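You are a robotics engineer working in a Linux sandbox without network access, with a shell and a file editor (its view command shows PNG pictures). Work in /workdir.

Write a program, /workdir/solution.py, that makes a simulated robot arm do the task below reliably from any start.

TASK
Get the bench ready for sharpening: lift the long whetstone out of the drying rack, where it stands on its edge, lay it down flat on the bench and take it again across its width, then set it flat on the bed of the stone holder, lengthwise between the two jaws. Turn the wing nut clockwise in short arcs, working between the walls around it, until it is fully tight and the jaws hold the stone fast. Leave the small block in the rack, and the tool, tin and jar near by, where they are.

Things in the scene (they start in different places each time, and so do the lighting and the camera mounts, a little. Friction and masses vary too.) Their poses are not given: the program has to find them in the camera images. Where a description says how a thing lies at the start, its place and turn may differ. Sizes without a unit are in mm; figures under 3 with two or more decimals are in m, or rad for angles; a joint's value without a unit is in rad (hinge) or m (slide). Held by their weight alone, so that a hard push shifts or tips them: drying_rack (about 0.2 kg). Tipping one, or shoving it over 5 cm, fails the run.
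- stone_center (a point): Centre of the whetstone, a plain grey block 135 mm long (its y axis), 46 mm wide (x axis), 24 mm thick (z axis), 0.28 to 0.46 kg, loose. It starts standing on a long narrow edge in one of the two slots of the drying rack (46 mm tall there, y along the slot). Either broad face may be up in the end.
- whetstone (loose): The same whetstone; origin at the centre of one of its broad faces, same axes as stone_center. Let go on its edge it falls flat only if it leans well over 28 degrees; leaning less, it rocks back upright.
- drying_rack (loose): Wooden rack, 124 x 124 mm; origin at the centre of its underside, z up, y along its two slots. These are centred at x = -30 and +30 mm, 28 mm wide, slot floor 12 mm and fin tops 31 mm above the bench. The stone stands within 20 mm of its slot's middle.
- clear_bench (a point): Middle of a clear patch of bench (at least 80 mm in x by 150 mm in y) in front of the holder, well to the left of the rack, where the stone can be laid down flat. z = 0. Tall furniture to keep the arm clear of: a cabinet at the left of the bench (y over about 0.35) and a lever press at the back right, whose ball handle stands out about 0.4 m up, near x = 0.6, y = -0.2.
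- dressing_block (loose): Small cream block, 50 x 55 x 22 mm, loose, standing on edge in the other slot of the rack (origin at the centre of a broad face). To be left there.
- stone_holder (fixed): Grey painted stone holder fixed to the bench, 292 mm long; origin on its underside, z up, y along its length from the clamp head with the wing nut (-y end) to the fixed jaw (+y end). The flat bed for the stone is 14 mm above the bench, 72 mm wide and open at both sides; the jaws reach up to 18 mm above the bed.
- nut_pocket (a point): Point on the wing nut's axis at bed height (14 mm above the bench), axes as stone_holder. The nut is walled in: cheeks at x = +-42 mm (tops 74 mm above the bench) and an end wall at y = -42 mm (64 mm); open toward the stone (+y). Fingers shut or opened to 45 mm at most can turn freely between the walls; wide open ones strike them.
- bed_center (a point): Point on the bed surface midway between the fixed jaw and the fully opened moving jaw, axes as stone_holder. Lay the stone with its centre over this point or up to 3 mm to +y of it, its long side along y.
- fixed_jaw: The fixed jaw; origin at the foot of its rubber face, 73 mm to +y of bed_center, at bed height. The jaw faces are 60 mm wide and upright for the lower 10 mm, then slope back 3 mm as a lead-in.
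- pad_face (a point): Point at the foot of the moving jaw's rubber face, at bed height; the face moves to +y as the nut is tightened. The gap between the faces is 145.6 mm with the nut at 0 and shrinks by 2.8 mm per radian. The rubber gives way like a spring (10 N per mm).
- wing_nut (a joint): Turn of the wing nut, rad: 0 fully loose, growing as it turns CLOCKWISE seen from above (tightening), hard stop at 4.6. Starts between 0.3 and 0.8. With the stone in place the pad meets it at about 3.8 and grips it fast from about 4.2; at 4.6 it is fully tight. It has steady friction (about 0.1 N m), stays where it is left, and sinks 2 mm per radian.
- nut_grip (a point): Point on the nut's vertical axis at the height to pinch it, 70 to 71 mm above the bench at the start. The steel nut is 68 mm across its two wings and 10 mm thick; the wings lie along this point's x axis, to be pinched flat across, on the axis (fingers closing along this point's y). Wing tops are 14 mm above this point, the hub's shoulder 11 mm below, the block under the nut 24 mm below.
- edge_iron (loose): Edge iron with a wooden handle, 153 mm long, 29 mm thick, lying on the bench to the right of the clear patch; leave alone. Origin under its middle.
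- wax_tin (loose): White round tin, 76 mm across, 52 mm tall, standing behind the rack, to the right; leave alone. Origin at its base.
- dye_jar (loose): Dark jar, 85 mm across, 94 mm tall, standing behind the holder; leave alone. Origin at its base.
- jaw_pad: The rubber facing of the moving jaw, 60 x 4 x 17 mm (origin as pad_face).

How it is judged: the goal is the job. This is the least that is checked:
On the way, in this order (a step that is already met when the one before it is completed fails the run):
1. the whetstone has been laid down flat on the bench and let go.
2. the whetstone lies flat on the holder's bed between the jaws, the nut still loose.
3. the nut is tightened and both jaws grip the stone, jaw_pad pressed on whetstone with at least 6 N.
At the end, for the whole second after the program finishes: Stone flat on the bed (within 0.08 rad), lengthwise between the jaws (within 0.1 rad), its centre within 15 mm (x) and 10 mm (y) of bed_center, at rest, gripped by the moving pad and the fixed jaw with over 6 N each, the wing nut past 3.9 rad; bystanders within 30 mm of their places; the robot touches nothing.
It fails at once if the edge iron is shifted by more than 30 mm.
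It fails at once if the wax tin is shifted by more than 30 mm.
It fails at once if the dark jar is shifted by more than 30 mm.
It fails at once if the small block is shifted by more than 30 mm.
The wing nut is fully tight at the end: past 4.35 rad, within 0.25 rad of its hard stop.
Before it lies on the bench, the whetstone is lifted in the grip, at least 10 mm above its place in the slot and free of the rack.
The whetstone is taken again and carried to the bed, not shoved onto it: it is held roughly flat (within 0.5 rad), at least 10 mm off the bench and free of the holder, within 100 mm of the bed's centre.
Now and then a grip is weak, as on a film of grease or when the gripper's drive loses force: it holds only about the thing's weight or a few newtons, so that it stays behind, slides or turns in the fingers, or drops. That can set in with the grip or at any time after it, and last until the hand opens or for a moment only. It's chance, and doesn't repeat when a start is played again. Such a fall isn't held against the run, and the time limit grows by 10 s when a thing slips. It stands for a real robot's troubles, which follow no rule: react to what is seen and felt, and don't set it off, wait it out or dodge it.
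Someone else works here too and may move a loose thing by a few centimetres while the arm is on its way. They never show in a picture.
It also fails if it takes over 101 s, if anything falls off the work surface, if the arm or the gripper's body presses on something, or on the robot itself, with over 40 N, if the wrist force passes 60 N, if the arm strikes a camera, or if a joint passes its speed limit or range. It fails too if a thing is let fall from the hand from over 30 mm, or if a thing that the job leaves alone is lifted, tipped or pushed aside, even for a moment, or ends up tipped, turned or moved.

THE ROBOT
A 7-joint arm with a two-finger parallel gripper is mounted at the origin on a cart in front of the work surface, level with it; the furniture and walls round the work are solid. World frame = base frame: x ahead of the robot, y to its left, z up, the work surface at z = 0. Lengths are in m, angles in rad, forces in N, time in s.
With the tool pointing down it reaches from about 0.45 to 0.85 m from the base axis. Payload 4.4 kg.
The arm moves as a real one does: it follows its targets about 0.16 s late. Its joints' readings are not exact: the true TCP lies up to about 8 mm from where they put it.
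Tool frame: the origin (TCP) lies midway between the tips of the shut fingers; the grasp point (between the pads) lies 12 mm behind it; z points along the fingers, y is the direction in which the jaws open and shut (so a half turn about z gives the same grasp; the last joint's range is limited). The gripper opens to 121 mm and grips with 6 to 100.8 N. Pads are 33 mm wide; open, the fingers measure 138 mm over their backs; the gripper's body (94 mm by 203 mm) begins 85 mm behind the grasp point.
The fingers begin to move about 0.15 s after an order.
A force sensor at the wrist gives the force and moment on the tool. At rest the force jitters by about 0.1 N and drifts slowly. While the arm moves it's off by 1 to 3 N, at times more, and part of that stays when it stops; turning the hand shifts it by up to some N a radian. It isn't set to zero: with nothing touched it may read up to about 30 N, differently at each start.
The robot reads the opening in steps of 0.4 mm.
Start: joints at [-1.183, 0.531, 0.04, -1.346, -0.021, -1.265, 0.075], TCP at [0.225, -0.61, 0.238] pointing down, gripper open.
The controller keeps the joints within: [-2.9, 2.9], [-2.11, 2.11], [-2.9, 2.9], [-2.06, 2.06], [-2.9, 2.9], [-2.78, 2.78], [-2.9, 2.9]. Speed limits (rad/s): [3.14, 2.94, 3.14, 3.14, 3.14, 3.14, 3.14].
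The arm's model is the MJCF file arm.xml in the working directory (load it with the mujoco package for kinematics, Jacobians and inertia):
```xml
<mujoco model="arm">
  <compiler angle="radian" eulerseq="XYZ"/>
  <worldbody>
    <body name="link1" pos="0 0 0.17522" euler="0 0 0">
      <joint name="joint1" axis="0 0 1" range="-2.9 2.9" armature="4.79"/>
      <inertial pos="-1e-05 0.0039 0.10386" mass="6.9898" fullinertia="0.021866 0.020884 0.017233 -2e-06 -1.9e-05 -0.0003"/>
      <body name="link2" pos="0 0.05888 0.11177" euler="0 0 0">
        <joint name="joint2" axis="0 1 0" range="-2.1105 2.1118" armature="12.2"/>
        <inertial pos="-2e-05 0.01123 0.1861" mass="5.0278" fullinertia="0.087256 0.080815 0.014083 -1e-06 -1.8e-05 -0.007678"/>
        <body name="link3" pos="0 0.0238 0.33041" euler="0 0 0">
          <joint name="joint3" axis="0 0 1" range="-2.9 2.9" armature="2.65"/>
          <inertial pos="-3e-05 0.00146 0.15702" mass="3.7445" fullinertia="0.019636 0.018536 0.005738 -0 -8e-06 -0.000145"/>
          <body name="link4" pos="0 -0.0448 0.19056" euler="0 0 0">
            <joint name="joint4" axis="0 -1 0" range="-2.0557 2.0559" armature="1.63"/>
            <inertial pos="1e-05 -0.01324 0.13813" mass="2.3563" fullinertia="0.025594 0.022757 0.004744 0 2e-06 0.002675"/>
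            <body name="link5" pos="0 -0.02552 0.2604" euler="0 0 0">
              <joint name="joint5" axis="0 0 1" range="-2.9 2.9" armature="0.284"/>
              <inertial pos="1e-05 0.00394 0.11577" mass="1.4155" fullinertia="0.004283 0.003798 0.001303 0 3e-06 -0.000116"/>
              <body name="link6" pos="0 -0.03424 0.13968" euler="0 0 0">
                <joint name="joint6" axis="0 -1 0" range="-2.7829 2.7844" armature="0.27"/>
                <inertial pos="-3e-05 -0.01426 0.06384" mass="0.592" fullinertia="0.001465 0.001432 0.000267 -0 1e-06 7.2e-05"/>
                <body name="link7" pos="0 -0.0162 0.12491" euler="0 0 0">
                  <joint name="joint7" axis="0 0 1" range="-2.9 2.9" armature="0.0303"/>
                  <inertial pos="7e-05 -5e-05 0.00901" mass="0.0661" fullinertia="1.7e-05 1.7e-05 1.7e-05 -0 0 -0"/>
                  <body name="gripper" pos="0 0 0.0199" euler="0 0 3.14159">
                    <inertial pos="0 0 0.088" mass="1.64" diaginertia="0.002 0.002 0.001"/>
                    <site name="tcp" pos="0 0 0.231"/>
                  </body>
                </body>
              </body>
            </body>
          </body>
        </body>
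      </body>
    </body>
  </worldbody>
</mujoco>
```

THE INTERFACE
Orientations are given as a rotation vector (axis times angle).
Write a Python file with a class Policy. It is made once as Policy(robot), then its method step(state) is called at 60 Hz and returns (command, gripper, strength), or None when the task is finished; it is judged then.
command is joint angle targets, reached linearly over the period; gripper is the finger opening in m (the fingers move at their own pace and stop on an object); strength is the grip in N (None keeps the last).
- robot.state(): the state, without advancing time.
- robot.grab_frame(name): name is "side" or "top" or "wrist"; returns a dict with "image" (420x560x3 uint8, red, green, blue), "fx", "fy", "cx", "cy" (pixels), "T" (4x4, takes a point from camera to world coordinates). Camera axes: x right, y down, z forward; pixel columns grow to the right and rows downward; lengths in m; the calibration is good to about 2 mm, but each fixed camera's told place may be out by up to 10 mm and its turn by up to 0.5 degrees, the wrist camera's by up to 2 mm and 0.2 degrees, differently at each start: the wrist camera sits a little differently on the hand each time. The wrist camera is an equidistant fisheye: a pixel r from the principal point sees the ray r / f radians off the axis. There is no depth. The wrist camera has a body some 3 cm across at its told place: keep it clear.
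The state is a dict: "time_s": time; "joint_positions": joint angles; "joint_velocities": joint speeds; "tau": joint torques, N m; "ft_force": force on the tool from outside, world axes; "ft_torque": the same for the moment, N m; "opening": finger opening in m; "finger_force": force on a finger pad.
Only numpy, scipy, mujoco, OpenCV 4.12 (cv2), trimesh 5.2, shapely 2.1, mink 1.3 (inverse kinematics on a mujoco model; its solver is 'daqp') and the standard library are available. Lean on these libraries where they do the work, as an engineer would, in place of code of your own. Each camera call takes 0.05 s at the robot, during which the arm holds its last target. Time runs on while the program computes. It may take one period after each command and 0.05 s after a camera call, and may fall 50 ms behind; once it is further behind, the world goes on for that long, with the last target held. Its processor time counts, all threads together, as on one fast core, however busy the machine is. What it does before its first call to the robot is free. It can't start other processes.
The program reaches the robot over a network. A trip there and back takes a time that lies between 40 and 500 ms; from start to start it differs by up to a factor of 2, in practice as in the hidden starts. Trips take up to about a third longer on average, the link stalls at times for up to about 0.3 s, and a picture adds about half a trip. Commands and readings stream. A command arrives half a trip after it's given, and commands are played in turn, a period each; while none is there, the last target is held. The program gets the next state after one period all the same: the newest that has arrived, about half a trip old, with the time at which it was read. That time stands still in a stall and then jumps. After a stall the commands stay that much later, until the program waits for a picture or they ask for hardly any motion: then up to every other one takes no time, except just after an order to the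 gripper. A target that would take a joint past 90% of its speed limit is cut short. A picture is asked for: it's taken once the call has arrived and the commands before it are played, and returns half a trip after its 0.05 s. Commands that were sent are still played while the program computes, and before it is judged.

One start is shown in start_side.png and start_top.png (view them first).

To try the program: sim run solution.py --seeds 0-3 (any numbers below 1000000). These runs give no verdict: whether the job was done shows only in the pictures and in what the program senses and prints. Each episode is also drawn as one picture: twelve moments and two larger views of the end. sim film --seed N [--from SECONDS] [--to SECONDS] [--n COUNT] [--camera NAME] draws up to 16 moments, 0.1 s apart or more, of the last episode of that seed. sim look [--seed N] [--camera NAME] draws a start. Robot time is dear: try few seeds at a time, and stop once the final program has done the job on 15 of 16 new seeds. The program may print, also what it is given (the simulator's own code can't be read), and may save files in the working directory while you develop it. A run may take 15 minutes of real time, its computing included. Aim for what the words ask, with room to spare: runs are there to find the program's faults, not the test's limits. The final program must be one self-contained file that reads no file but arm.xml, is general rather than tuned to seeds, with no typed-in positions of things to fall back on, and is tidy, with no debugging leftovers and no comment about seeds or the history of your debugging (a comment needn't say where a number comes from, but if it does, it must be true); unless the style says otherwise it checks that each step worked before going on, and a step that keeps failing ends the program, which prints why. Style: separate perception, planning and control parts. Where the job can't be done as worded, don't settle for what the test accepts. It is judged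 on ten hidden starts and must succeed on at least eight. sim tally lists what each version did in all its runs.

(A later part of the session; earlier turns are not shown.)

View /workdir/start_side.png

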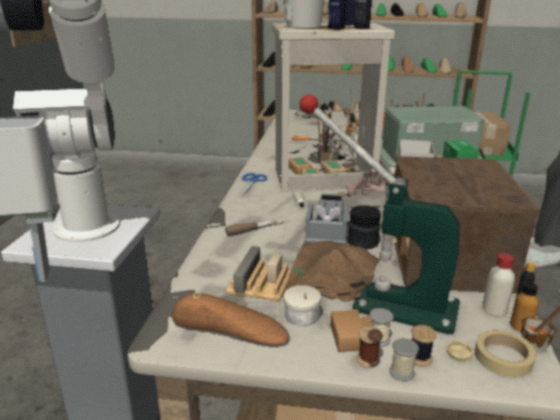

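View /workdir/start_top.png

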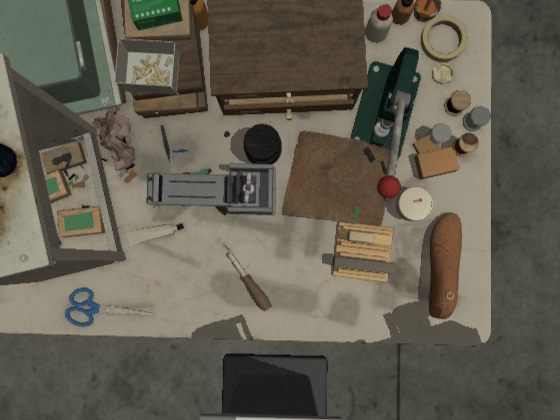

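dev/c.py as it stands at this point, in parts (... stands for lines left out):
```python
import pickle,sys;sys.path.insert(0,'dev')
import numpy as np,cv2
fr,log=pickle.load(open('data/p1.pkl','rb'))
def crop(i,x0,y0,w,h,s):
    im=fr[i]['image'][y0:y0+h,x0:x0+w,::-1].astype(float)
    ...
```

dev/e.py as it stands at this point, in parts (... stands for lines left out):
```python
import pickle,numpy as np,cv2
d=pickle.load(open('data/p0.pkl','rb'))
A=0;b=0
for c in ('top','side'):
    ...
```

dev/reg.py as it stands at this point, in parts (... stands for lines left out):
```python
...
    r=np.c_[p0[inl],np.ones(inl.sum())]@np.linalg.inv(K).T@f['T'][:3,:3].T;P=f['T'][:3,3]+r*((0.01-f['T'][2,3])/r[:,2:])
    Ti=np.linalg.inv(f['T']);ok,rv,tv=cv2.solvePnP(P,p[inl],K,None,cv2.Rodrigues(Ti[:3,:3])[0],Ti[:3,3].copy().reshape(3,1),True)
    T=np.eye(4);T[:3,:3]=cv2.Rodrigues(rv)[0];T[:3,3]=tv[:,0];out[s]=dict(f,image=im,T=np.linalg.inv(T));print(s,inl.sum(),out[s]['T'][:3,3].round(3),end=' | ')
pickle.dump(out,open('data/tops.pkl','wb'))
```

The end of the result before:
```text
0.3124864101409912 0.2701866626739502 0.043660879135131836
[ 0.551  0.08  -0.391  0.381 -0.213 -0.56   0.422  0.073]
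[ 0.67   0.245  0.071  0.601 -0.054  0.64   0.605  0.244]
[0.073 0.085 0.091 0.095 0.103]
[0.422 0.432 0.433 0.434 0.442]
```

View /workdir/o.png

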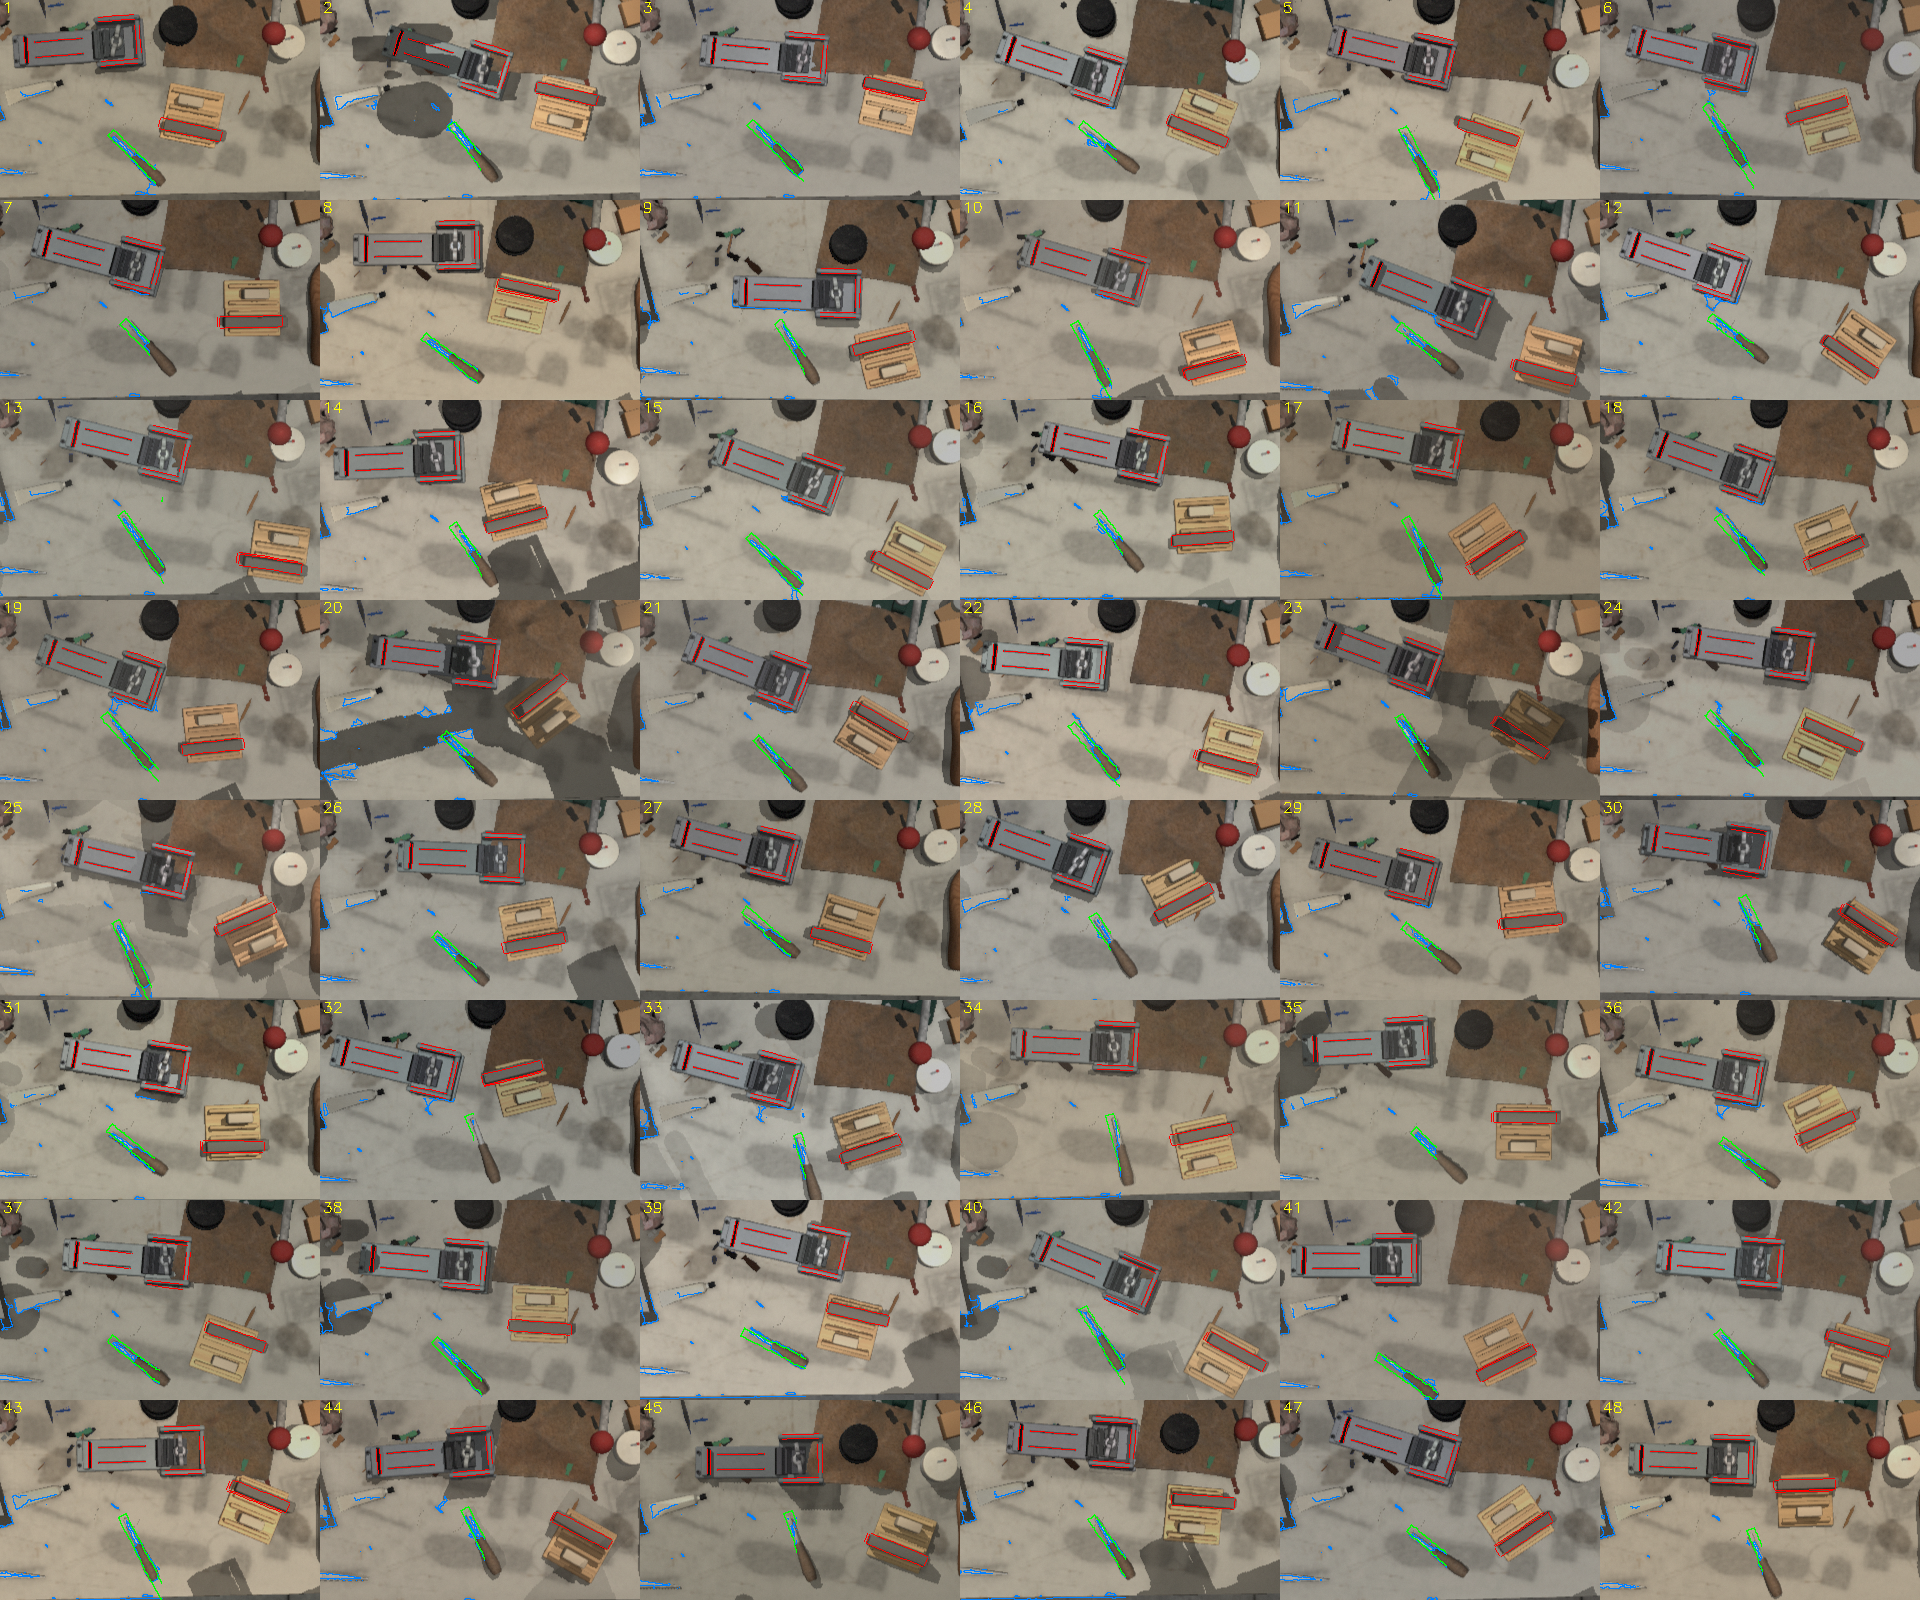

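```bash
cd /workdir; python - <<'E'
s=open('solution.py').read()
s=s.replace('''def stone_face_warmth(''','''def find_ball(top):
    """The red ball on the lever press."""
    plan = PlanView(top, BALL_ZONE, 0.1, BALL_ZONE[2])
    redness = cv2.GaussianBlur(plan.image[..., 1] - plan.image[..., 2], (0, 0), 5)
    index = np.unravel_index(redness.argmax(), redness.shape)
    return np.append(plan.centre + (np.array(index) - plan.half) * plan.CELL, BALL_ZONE[2])


def stone_face_warmth(''')
s=s.replace("CABINET_Y = 0.35\n","# Tall furniture to keep clear of.\nCABINET_Y = 0.35\nBALL_ZONE = (0.6, -0.2, 0.4)\n")
s=s.replace('''def measure_nut(''','''def best_stone(view, guesses):
    """The guess that fits the picture best once refined, or None if none is convincing."""
    fits = [fit_stone(view, guess, (3, 4, 3, 0.015, 0.015, 0.04)) for guess in guesses]
    fits = [(fit.score, stone) for stone, fit in fits if fit.seen > 0.5 and stone_face_warmth(view, stone)[1] < 0.06]
    score, stone = max(fits, key=lambda f: f[0], default=(0, None))
    return stone if score > 0.4 else None


def measure_nut(''')
s+='''

# ---------------------------------------------------------------------------------------------
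# Planning
# ---------------------------------------------------------------------------------------------

class Kinematics:
    JOINT_SPEED = 1.7

    def __init__(self):
        model = mujoco.MjModel.from_xml_path("arm.xml")
        self.configuration = mink.Configuration(model)
        self.reach = mink.FrameTask("tcp", "site", position_cost=1.0, orientation_cost=0.3, lm_damping=1e-3)
        self.swivel = mink.PostureTask(model, cost=np.array([0, 0, 5e-3, 0, 0, 0, 0]))
        self.limits = [mink.ConfigurationLimit(model, min_distance_from_limits=0.04)]

    def forward(self, q):
        self.configuration.update(q)
        return self.configuration.get_transform_frame_to_world("tcp", "site").as_matrix()

    def inverse(self, T, q):
        """Joint angles for the tool pose T, starting from q.

        Near the base the elbow would fold past its limit, so there it is swung out to the side.
        """
        wrist_reach = np.linalg.norm(apply(T, (0, 0, -0.376)) - (0, 0, 0.287))
        self.swivel.set_target(np.array([0, 0, -0.2 * np.logaddexp(0, (0.505 - wrist_reach) / 0.02), 0, 0, 0, 0]))
        self.reach.set_target(mink.SE3.from_matrix(T))
        self.configuration.update(q)
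        for _ in range(8):
            step = mink.solve_ik(self.configuration, [self.reach, self.swivel], 1.0, "daqp", damping=1e-7, limits=self.limits)
            self.configuration.integrate_inplace(step, 1.0)
            if np.abs(step).max() < 2e-3:
                break
        error = self.reach.compute_error(self.configuration)
        if np.linalg.norm(error[:3]) > 2 * MM or np.linalg.norm(error[3:]) > 0.03:
            raise GiveUp(f"the arm cannot reach {T[:3, 3].round(3)}")
        return self.configuration.q.copy()

    def path(self, q, targets, speed, spin):
        """Joint angles for each period along straight lines through the tool poses, at steady speed."""
        joints, times, start = [q], [0.0], self.forward(q)
        for end in targets:
            rotations = Rotation.from_matrix([start[:3, :3], end[:3, :3]])
            distance, angle = np.linalg.norm(end[:3, 3] - start[:3, 3]), (rotations[0].inv() * rotations[1]).magnitude()
            count = int(max(distance / 0.02, angle / 0.1)) + 1
            shares = np.arange(1, count + 1) / count
            for share, rotation in zip(shares, Slerp([0, 1], rotations)(shares).as_matrix()):
                joints.append(self.inverse(pose(start[:3, 3] + share * (end[:3, 3] - start[:3, 3]), rotation), joints[-1]))
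                times.append(times[-1] + max(distance / speed / count, angle / spin / count,
                                             np.abs(joints[-1] - joints[-2]).max() / self.JOINT_SPEED))
            start = end
        ticks = np.arange(1, int(times[-1] * RATE) + 2) / RATE
        return np.column_stack([np.interp(ticks, times, column) for column in np.transpose(joints)])

    def eased_path(self, q, targets, speed, spin):
        """The same path with gentle starts, stops and corners."""
        path = np.vstack([q, self.path(q, targets, speed, spin)])
        window = np.hanning(23)[1:-1]
        padded = np.pad(path, ((10, 10), (0, 0)), mode="edge")
        return ndimage.convolve1d(padded, window / window.sum(), axis=0, mode="nearest")


# Tool axes in the axes of a stone or of the holder: fingers down, closing along x, camera toward -y.
ACROSS = np.array([[0, -1, 0], [-1, 0, 0], [0, 0, -1.0]])
# Tool axes in the axes of the nut: fingers down, closing across the wings.
ON_WINGS = np.diag([1.0, -1, -1])

LOOK_HEIGHT = 0.108     # of the TCP above the bench: clear of all that stands there, below the lever
CARRY_HEIGHT = 0.083    # of the stone's underside: clear of the small block and the holder's walls
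GRIP_DEPTH = 17 * MM    # of the fingertips below the stone's top face
FINGER_ROOM = 12 * MM   # between each open finger and the stone
WITHDRAWAL = 28 * MM    # sideways, to draw the lower finger from under the leaning stone
MAX_PITCH = 0.25        # of the hand against the stone, about the closing direction
LONGEST_ARC = 0.9
NUT_YAW_RANGE = (-2.35, 1.9)    # of the hand, against the direction from the base to the nut


def azimuth(T):
    return np.arctan2(T[1, 3], T[0, 3])


def facing_hand(stone):
    """The same stone, described with the end forward that suits the last joint's range."""
    yaw = yaw_of(levelled(stone.T))
    return Stone(stone.T @ pose(rotation=turn(z=half_turn_near(yaw, azimuth(stone.T) + 0.42) - yaw)), stone.size)


def clear_of_ball(tool, ball):
    """The tool pose, pitched about the closing direction as far as needed to keep the wrist from the ball."""
    def gap(T):
        return np.linalg.norm(np.cross(ball - T[:3, 3], T[:3, 2]))
    options = [nudged(tool, (0, 0, 0, 0, side * pitch, 0)) for pitch in np.arange(0, 0.21, 0.025) for side in (-1, 1)]
    return next((T for T in options if gap(T) > 0.11), max(options, key=gap))


def plan_grasp(stone, ball):
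    """Tool pose that takes the stone from above, across its middle."""
    return clear_of_ball(levelled(stone.T) @ pose((0, 0, stone.size[2] / 2 - GRIP_DEPTH), ACROSS), ball)


def plan_look(stone, bench, ball):
    """Tool pose from which the wrist camera sees the whole stone from straight above."""
    return clear_of_ball(at_height(levelled(stone.T) @ pose((0.02, 0.025, 0), ACROSS), bench + LOOK_HEIGHT), ball)


def box_distance(points, box):
    return np.linalg.norm(np.maximum(0, np.maximum(box[0] - points, points - box[1])), axis=-1)


@dataclass
class LayDown:
    tool: np.ndarray        # where the stone meets the bench
    away: np.ndarray        # level shift that takes the open fingers clear of it
    result: Stone           # how it should lie afterwards


def plan_lay_down(held, holder, clutter):
    """Choose where on the bench to lay the held stone (its pose given in the tool frame).

    A stone held on edge is leant away from the robot, well past its tipping point. The choice
    weighs free bench around the stone against room between the gripper's body and the holder.
    """
    plan, distance, litter = clutter
    bench = holder[2, 3] - BED_HEIGHT
    places = np.array([(x, y, bench) for x in np.arange(0.39, 0.58, 0.01) for y in np.arange(0.0, 0.28, 0.01)])
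    places = places[np.hypot(places[:, 0], places[:, 1]) > 0.45]
    footprint = np.array(list(product(np.linspace(-0.038, 0.038, 7), np.linspace(-0.072, 0.072, 13), [0.0])))
    body = np.array(list(product(*(np.linspace(low, high, n) for low, high, n in zip(*HAND_BOX, (5, 9, 5))))))
    body = body[(body[:, 2] == HAND_BOX[1, 2]) | (body[:, 1] == HAND_BOX[0, 1])]
    litter = cv2.blur(litter.astype(np.float32), (9, 9))
    to_holder = np.linalg.inv(holder)

    def room_to_holder(points):
        return np.min([box_distance(apply(to_holder, points), box).min(axis=1) for box in HOLDER_BOXES], axis=0)

    best = (-np.inf, None)
    for yaw, lean in product((0, -0.2, 0.2, -0.4, 0.4), (0.78, 0.73, 0.68) if held.on_edge else (0,)):
        flat = pose((0, 0, FLAT[2] / 2), turn(z=yaw))
        pivot = pose(turn(z=yaw) @ (-FLAT[0] / 2, 0, 0), turn(z=yaw) @ turn(y=lean))
        leaning = pivot @ pose((-ON_EDGE[0] / 2, 0, ON_EDGE[2] / 2)) if held.on_edge else flat
        tool, away = leaning @ np.linalg.inv(held.T), flat[:3, 0] * WITHDRAWAL * held.on_edge
        ground = places[:, None] + apply(flat, footprint)
        hand = places[:, None] + np.vstack([apply(tool, body), apply(tool, body) + away])
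        stone_room = np.minimum(distance[plan.cell(ground)].min(axis=1), room_to_holder(ground))
        hand_room = np.minimum(room_to_holder(hand), CABINET_Y - 0.03 - hand[..., 1].max(axis=1))
        hand_room = np.minimum(hand_room, hand[..., 2].min(axis=1) - bench)
        merit = (np.minimum(stone_room / 0.04, 1) + 2 * np.minimum(hand_room / 0.024, 1) + 2 * lean - 0.3 * abs(yaw)
                 - 20 * litter[plan.cell(ground)].mean(axis=1) - np.linalg.norm(places - holder[:3, 3], axis=1))
        merit[(stone_room < 5 * MM) | (hand_room < 10 * MM)] = -np.inf
        if merit.max() > best[0]:
            place = pose(places[merit.argmax()])
            best = (merit.max(), LayDown(place @ tool, away, Stone(place @ flat, FLAT)))
    if best[1] is None:
        raise GiveUp("there is no clear patch of bench to lay the stone on")
    return best[1]


def plan_pinch(holder, angle, flip):
    """Tool pose that pinches the nut when it stands at `angle`; `flip` adds half turns of the hand."""
    return holder @ nut_grip(angle) @ pose((0, 0, -4 * MM), turn(z=flip * np.pi) @ ON_WINGS)


def plan_arcs(holder, angle):
    """The hand's flip, and the nut angles at the ends of the arcs it can make before it must swing back."""
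    hand_yaw = yaw_of(holder) + NUT_SQUARE - angle - azimuth(holder @ nut_grip(angle))
    flip = np.floor((NUT_YAW_RANGE[1] - hand_yaw) / np.pi)
    room = hand_yaw + flip * np.pi - NUT_YAW_RANGE[0]
    ends = np.linspace(angle, NUT_STOP, max(1, int(np.ceil((NUT_STOP - angle) / LONGEST_ARC))) + 1)[1:]
    return flip, ends[ends - angle < room]


# ---------------------------------------------------------------------------------------------
# Control
# ---------------------------------------------------------------------------------------------

class Arm:
    """Motions and senses. Motions are generators that yield once per control period."""

    BUMP = 22.0         # N of unexpected force that stops a move
    CREEP_LEAD = 16     # periods by which a creeping command may run ahead of the arm

    def __init__(self, robot):
        self.robot = robot
        self.kinematics = Kinematics()
        self.state = None
        self.q = None
        self.opening, self.strength = WIDE_OPEN, 20.0
        self.held_width = None
        self.mount = None
        self.camera_error = np.zeros(3)

    def target(self):
        return self.kinematics.forward(self.q)

    def tool(self):
        return self.kinematics.forward(self.state["joint_positions"])

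    def tick(self):
        yield
        if self.held_width and self.state["opening"] < self.held_width - 5 * MM:
            raise Trouble("the stone slipped from the fingers")

    def wait(self, seconds):
        for _ in range(round(seconds * RATE)):
            yield from self.tick()

    def settle(self):
        """Wait until the readings show that the arm has caught up with its commands."""
        for _ in range(RATE):
            if (np.abs(self.state["joint_positions"] - self.q).max() < 0.006
                    and np.abs(self.state["joint_velocities"]).max() < 0.025):
                return
            yield from self.tick()

    def force(self):
        """Force and moment on the tool, averaged over a moment."""
        readings = []
        for _ in range(5):
            yield from self.tick()
            readings.append(np.append(self.state["ft_force"], self.state["ft_torque"]))
        return np.mean(readings, axis=0)

    def move(self, *targets, speed=0.3, spin=1.2):
        """Move through the tool poses; back off if the hand runs into something."""
        path = self.kinematics.eased_path(self.q, targets, speed, spin)
        resting = np.array(self.state["ft_force"])
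        for index, self.q in enumerate(path):
            yield from self.tick()
            if np.linalg.norm(self.state["ft_force"] - resting) > self.BUMP and index > 30:
                for self.q in path[max(0, index - 45):index][::-1]:
                    yield
                raise Trouble("the hand ran into something")

    def creep(self, target, felt, speed=7 * MM, spin=0.3):
        """Edge toward the tool pose until `felt(change of force and moment)`; say whether that happened.

        The command waits for the readings, which bounds the force however slow the link is.
        """
        yield from self.settle()
        resting = yield from self.force()
        path = self.kinematics.path(self.q, [target], speed, spin)
        expected = path + self.state["joint_positions"] - self.q
        index = 0
        for _ in range(3 * len(path) + RATE):
            reached = np.linalg.norm(expected - self.state["joint_positions"], axis=1).argmin()
            if felt(np.append(self.state["ft_force"], self.state["ft_torque"]) - resting):
                self.q = path[reached]
                return True
            if reached >= len(path) - 3:
                break
            index = min(index + 1, max(index, reached + self.CREEP_LEAD), len(path) - 1)
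            self.q = path[index]
            yield from self.tick()
        return False

    def touch_down(self, depth):
        """Lower the hand by `depth` at most, until it or its load rests on something."""
        return (yield from self.creep(raised(self.target(), -depth), lambda change: change[2] > 6.0))

    def open(self, opening):
        self.opening, self.held_width = opening, None
        for _ in range(2 * RATE):
            if abs(self.state["opening"] - opening) < 2 * MM:
                return
            yield

    def close(self, strength):
        """Shut the fingers on whatever is between them; return the opening at which they stop."""
        self.opening, self.strength = 0.0, strength
        start = last = self.state["opening"]
        since = self.state["time_s"]
        for _ in range(3 * RATE):
            yield
            if abs(self.state["opening"] - last) > 0.5 * MM:
                last, since = self.state["opening"], self.state["time_s"]
            elif last < start - 2 * MM and self.state["time_s"] - since > 0.15:
                break
        return self.state["opening"]

    def calibrate_camera(self):
        """With the arm at rest, note where the wrist camera sits and correct that by the finger pads."""
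        view = View(self.robot.grab_frame("wrist"), fisheye=True)
        self.mount = relative(self.tool(), view.T)
        self.camera_error = wrist_camera_error(view, self.tool(), self.state["opening"])

    def look(self):
        """A wrist picture with the hand masked out, and the tool pose it was taken from."""
        yield from self.wait(0.2)
        view = View(self.robot.grab_frame("wrist"), fisheye=True)
        tool = view.T @ np.linalg.inv(self.mount)
        view.T[:3, 3] -= tool[:3, :3] @ self.camera_error
        yield from self.tick()
        view.hide_hand(tool, self.state["opening"])
        return view, tool


class Job:
    """The steps of the task, each checked before the next."""

    STONE_GRIP = 28.0
    NUT_GRIP = 22.0
    TRIES = 5

    def __init__(self, arm):
        self.arm = arm
        self.holder = self.clutter = self.ball = None
        self.nut = NUT_START
        self.stone = None           # where the stone is believed to be
        self.held = None            # the stone in the tool frame, while it is in the hand
        self.lain_flat = False

    @property
    def bench(self):
        return self.holder[2, 3] - BED_HEIGHT

    def run(self):
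        try:
            yield from self.survey()
            yield from self.repeat(self.advance_stone, "get the stone into the holder")
            yield from self.repeat(self.advance_nut, "tighten the nut")
            yield from self.inspect()
        except (GiveUp, Trouble) as reason:
            print(f"Stopping: {reason}.")

    def repeat(self, step, aim):
        """Run `step` until it reports that its aim is met, recovering from a few failures."""
        failures = 0
        for _ in range(3 * self.TRIES):
            try:
                if (yield from step()):
                    return
            except Trouble as trouble:
                failures += 1
                print(f"{self.arm.state['time_s']:.1f} s: {trouble}.")
                yield from self.recover()
                if failures == self.TRIES:
                    break
        raise GiveUp(f"could not {aim}")

    def recover(self):
        """Bring the hand up clear, with the stone if it still has it."""
        arm = self.arm
        if self.held and arm.state["opening"] < self.held.size[0] - 5 * MM:
            self.stone = Stone(at_height(levelled(arm.tool() @ self.held.T), self.bench + FLAT[2] / 2), FLAT)
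            self.held = arm.held_width = None
        elif not self.held and arm.opening == 0:
            yield from arm.open(min(WIDE_OPEN, arm.state["opening"] + 2 * FINGER_ROOM))
        yield from self.rise()

    def rise(self):
        tool = self.arm.target()
        if tool[2, 3] < self.bench + LOOK_HEIGHT - 5 * MM:
            yield from self.arm.move(at_height(tool, self.bench + LOOK_HEIGHT), speed=0.2)

    def look_at_holder(self, *via):
        yield from self.arm.move(*via, self.holder @ pose((0.02, 0, 0.135), ACROSS), speed=0.45)
        return (yield from self.arm.look())[0]

    def survey(self):
        """Find everything from above, then measure the holder from close by."""
        arm = self.arm
        arm.calibrate_camera()
        for _ in range(self.TRIES):
            top = View(arm.robot.grab_frame("top"))
            rough, self.stone = find_holder(top), find_racked_stone(top)
            if rough is not None and self.stone:
                break
        else:
            raise GiveUp("the holder or the stone is not to be seen from above")
        self.holder, self.ball = rough, find_ball(top)

        past_ball = [pose((self.ball[0] - 0.18, self.ball[1] + y, 0.15), ACROSS) for y in (-0.15, 0.16)]
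        for via in (past_ball, (), ()):
            view = yield from self.look_at_holder(*via)
            fit = fit_outline(view, self.holder, holder_outline, (7, 7, 4, 0.004, 0.004, 0.02), tries=3000)
            fit = fit_outline(view, levelled(fit.T), holder_outline, (2, 2, 3, 0.004, 0.004, 0.01))
            self.holder = levelled(fit.T)
            if fit.score > 0.45:
                break
        else:
            raise GiveUp("the holder does not look as it should")
        self.nut = measure_nut(view, fit.T, NUT_START)[0]

        shift = self.holder[:3, 3] - rough[:3, 3]
        top.T[:3, 3] += shift
        self.stone.T[:3, 3] += shift
        self.clutter = find_clutter(top)

    # ----- the stone -----

    def advance_stone(self):
        """Do the next thing that the stone's state calls for; True once it is seated in the holder."""
        if not self.held:
            yield from self.locate_stone()
            if self.lain_flat and self.is_seated(self.stone):
                return True
            self.lain_flat |= self.is_flat_on_bench(self.stone)
            yield from self.pick_up()
        if self.lain_flat and not self.held.on_edge:
            yield from self.put_in_holder()
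        else:
            yield from self.lay_down()
        return False

    def is_flat_on_bench(self, stone):
        return not stone.on_edge and tilt_of(stone.T) < 0.08 and abs(stone.T[2, 3] - self.bench - FLAT[2] / 2) < 7 * MM

    def is_seated(self, stone):
        T = relative(self.holder, stone.T)
        return (not stone.on_edge and tilt_of(T) < 0.05 and abs(half_turn_near(yaw_of(T), 0)) < 0.05
                and np.all(np.abs(T[:3, 3] - (0, 1 * MM, FLAT[2] / 2)) < np.array([7, 5.5, 6]) * MM))

    def locate_stone(self):
        """Bring the wrist camera over the stone and measure it there."""
        arm = self.arm
        for _ in range(4):
            guess = facing_hand(self.stone)
            arm.opening = WIDE_OPEN
            yield from arm.move(plan_look(guess, self.bench, self.ball), speed=0.4)
            view, _ = yield from arm.look()
            yaws = yaw_of(guess.T) + np.arange(-0.3, 0.31, 0.06)
            stone = best_stone(view, search_stone(view, guess.T[:3, 3], 0.05, [(guess.size, guess.bottom())], yaws))
            if not stone:
                rests = [(size, self.bench + floor) for size in (FLAT, ON_EDGE) for floor in (0, SLOT_FLOOR)]
                stone = best_stone(view, search_stone(view, guess.T[:3, 3], 0.12, rests, np.arange(0, np.pi, 0.08)))
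            if not stone:
                raise Trouble("the stone is not to be seen")
            self.stone = facing_hand(stone)
            if np.linalg.norm(relative(guess.T, stone.T)[:2, 3]) < 0.015:
                return
        raise Trouble("the stone is never where it was seen last")

    def pick_up(self):
        arm, stone = self.arm, self.stone
        arm.opening = stone.size[0] + 2 * FINGER_ROOM
        hover = raised(plan_grasp(stone, self.ball), GRIP_DEPTH + 12 * MM)
        yield from arm.move(at_height(hover, arm.target()[2, 3]), hover, speed=0.15)
        view, _ = yield from arm.look()
        stone, fit = fit_stone(view, stone, (1.5, 1.5, 1.5, 0, 0, 0.01))
        if fit.score < 0.35 or np.linalg.norm(stone.T[:3, 3] - self.stone.T[:3, 3]) > 6 * MM:
            raise Trouble("the stone has moved")

        grasp = plan_grasp(stone, self.ball)
        yield from arm.move(grasp, speed=0.05)
        yield from arm.settle()
        width = yield from arm.close(self.STONE_GRIP)
        if abs(width - stone.size[0]) > 3 * MM:
            raise Trouble(f"the fingers closed to {width / MM:.0f} mm, which is not the stone's size")
        self.held, arm.held_width = Stone(relative(grasp, levelled(stone.T)), stone.size), stone.size[0]
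        lift = self.bench + CARRY_HEIGHT - stone.bottom()
        yield from arm.move(raised(grasp, lift), speed=0.12)
        yield from self.check_grip()

    def check_grip(self):
        """Measure how the stone now sits in the fingers."""
        view, tool = yield from self.arm.look()
        stone, fit = fit_stone(view, Stone(tool @ self.held.T, self.held.size), (0.7, 2, 3, 0, 0, 0.005))
        self.held = Stone(relative(tool, stone.T), stone.size)

    def carry_to(self, tool, height):
        """Carry the stone level to `height` above the tool pose."""
        arm = self.arm
        hover = raised(tool, height)
        yield from arm.move(at_height(hover, max(arm.target()[2, 3], hover[2, 3])), hover, speed=0.22, spin=0.8)

    def lay_down(self):
        arm = self.arm
        plan = plan_lay_down(self.held, self.holder, self.clutter)
        upright = at_height(plan.result.T @ np.linalg.inv(self.held.T), arm.target()[2, 3])
        yield from arm.move(upright, raised(plan.tool, 0.07), raised(plan.tool, 0.035), speed=0.25, spin=0.7)
        yield from self.check_grip()
        yield from arm.move(raised(plan.tool, 8 * MM), speed=0.06)
        if not (yield from arm.touch_down(20 * MM)):
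            raise Trouble("the stone did not meet the bench")
        yield from self.let_go(plan.result)
        aside = pose(plan.away) @ raised(arm.target(), 1 * MM)
        yield from arm.move(aside, speed=0.04)
        yield from self.rise()

    def put_in_holder(self):
        arm = self.arm
        seat = Stone(self.holder @ pose((0, 1.5 * MM, FLAT[2] / 2)), FLAT)
        yield from self.carry_to(seat.T @ np.linalg.inv(self.held.T), 0.03)
        yield from self.check_grip()
        tool = seat.T @ np.linalg.inv(self.held.T)
        yield from arm.move(raised(tool, 0.02), raised(tool, 5 * MM), speed=0.04)
        if not (yield from arm.touch_down(15 * MM)):
            raise Trouble("the stone did not meet the bed")
        yield from self.let_go(seat)
        yield from self.rise()

    def let_go(self, resting):
        width, self.held, self.stone = self.held.size[0], None, resting
        yield from self.arm.open(width + 2 * FINGER_ROOM)

    # ----- the nut -----

    def advance_nut(self):
        """Make as many arcs as the wrist's range allows; True once the nut stands at its stop."""
        arm = self.arm
        arm.opening = WING_THICKNESS + 2 * FINGER_ROOM
        flip, _ = plan_arcs(self.holder, self.nut)
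        lookout = plan_pinch(self.holder, self.nut, flip) @ pose((-0.03, 0, -0.04))
        swing = half_turn_near(yaw_of(lookout), yaw_of(lookout)) - yaw_of(arm.target())
        halfway = pose((arm.target()[:3, 3] + lookout[:3, 3]) / 2, turn(z=swing / 2) @ arm.target()[:3, :3])
        yield from arm.move(halfway, lookout, spin=1.7)
        view, _ = yield from arm.look()
        fit = fit_outline(view, self.holder, lambda camera: holder_outline(camera, bed_empty=False), (1.5, 1.5, 1, 0, 0, 0.005))
        holder = fit.T
        angle, fit = measure_nut(view, holder, self.nut)
        if fit.score < 0.3:
            raise Trouble("the nut is not to be seen")
        self.nut = angle

        flip, ends = plan_arcs(holder, self.nut)
        pinch = plan_pinch(holder, self.nut, flip)
        yield from arm.move(raised(pinch, 0.033), pinch, speed=0.07)
        tight = False
        for end in ends:
            tight = yield from self.turn_arc(holder, flip, end)
        yield from self.rise()
        return tight

    def turn_arc(self, holder, flip, end):
        """Pinch the nut, turn it to `end` and let go; True if the arc ended at the stop."""
        arm = self.arm
        yield from arm.settle()
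        width = yield from arm.close(self.NUT_GRIP)
        if abs(width - WING_THICKNESS) > 3 * MM:
            raise Trouble(f"the fingers closed to {width / MM:.0f} mm, which is not the wings' thickness")
        free_end = min(end, NUT_STOP - 0.3)
        yield from arm.move(plan_pinch(holder, free_end, flip), spin=0.9)
        yield from arm.settle()
        at_stop = False
        if end > free_end:
            at_stop = yield from arm.creep(plan_pinch(holder, NUT_STOP + 0.4, flip), lambda change: change[5] > 0.3)
        self.nut = half_turn_near(NUT_SQUARE - yaw_of(relative(holder, arm.tool())), end)
        if arm.state["opening"] > width + 2.5 * MM:
            raise Trouble("the nut did not follow the fingers")
        yield from arm.open(WING_THICKNESS + 2 * FINGER_ROOM)
        return at_stop

    def inspect(self):
        """Check from above that the nut is tight and the stone still seated."""
        self.arm.opening = WIDE_OPEN
        view = yield from self.look_at_holder()
        self.nut = measure_nut(view, self.holder, self.nut)[0]
        stone = best_stone(view, [self.stone])
        if self.nut < NUT_STOP - 0.2 or not stone or not self.is_seated(stone):
            raise GiveUp(f"the last look does not show the stone clamped (nut at {self.nut:.2f} rad)")
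        print(f"Done: the stone is clamped, nut at {self.nut:.2f} rad.")


class Policy:
    def __init__(self, robot):
        self.arm = Arm(robot)
        self.steps = Job(self.arm).run()

    def step(self, state):
        arm = self.arm
        arm.state = state
        if arm.q is None:
            arm.q = np.array(state["joint_positions"])
        try:
            next(self.steps)
        except StopIteration:
            return None
        return arm.q, arm.opening, arm.strength
'''
open('solution.py','w').write(s)
E
cat > dev/i.py <<'E'
import pickle,sys,time;sys.path[:0]=['.','dev']
from solution import *;from vis import tile,draw
import solution as S
np.set_printoptions(precision=3,suppress=True,linewidth=150)
fr,log=pickle.load(open('data/p1.pkl','rb'));K=Kinematics()
p0=pickle.load(open('data/p0.pkl','rb'));tool=K.forward(p0['state']['joint_positions']);v=View(p0['wrist'],True)
err=wrist_camera_error(v,tool,0.12111);print(err*1e3)
def mk(f):
    v=View(f,True);T=K.forward(f['state']['joint_positions']);v.T[:3,3]-=T[:3,:3]@err;v.hide_hand(T,f['state']['opening']);return v
top=View(fr[0]);H=find_holder(top);st=find_racked_stone(top);print(H[:3,3],yaw_of(H),st.T[:3,3],yaw_of(st.T),find_ball(top));ims=[]
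for i in(8,12,11):
    v=mk(fr[i]);t=time.time();fit=fit_outline(v,H,holder_outline,(7,7,4,.004,.004,.02),3000);fit=fit_outline(v,levelled(fit.T),holder_outline,(2,2,3,.004,.004,.01));print(fit.T[:3,3]*1e3,yaw_of(fit.T),fit.score,time.time()-t)
    a,nf=measure_nut(v,fit.T,.55);print(a,nf.score,relative(fit.T,nf.T)[:3,3]*1e3,time.time()-t)
    ims.append(draw(fr[i],v,[(fit.T,holder_outline,(0,0,255)),(nf.T,nut_outline,(0,255,0))],s=2))
for i in(2,4):
    v=mk(fr[i]);t=time.time();g=search_stone(v,st.T[:3,3],.05,[(st.size,st.bottom())],yaw_of(st.T)+np.arange(-.3,.31,.06));print(time.time()-t)
    s=best_stone(v,g);print(s.T[:3,3]*1e3,yaw_of(s.T),tilt_of(s.T),fit_stone(v,s,(1,1,1,0,0,.01))[1].score,stone_face_warmth(v,s),time.time()-t)
    ims.append(draw(fr[i],v,[(s.T,lambda c:stone_outline(s.size,c),(0,0,255))],s=3))
cv2.imwrite('o.png',tile(ims,3))
t=pickle.load(open('data/tops.pkl','rb'));ims=[]
for s,f in t.items():
    v=View(f);H=find_holder(v);st=facing_hand(find_racked_stone(v));c=find_clutter(v);b=find_ball(v);g=plan_grasp(st,b);held=Stone(relative(g,st.T),st.size)
    t0=time.time();L=plan_lay_down(held,H,c);t1=time.time()
    q=np.array(p0['state']['joint_positions']);ts=[pose((b[0]-.18,b[1]+y,.15),ACROSS) for y in(-.15,.16)]+[H@pose((.02,0,.135),ACROSS),plan_look(st,0,b),g,raised(g,.07),raised(L.tool,.07),L.tool,raised(L.tool,.1),plan_look(L.result,0,b),plan_grasp(L.result,b)]
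    P=K.eased_path(q,ts,.4,1.2)
    print(s,b,'pitch %.2f'%tilt_of(g),L.result.T[:2,3],'yaw %.1f lean %.2f'%(yaw_of(L.result.T),tilt_of(L.tool)),'%.2f %.2f'%(t1-t0,time.time()-t1),len(P)/60,np.abs(P).max(0))
    im=f['image'][...,::-1].copy()
    for pts,col in((L.result.corners(),(0,0,255)),(apply(L.tool,list(product(*HAND_BOX.T)))*[1,1,0],(255,0,0))):cv2.polylines(im,[cv2.convexHull(v.project(pts).astype('i4'))],True,col)
    im=im[130:330,90:410].copy();cv2.putText(im,str(s),(2,12),0,.5,(0,255,255));ims.append(im)
cv2.imwrite('o2.png',tile(ims,6))
E
python dev/i.py
```

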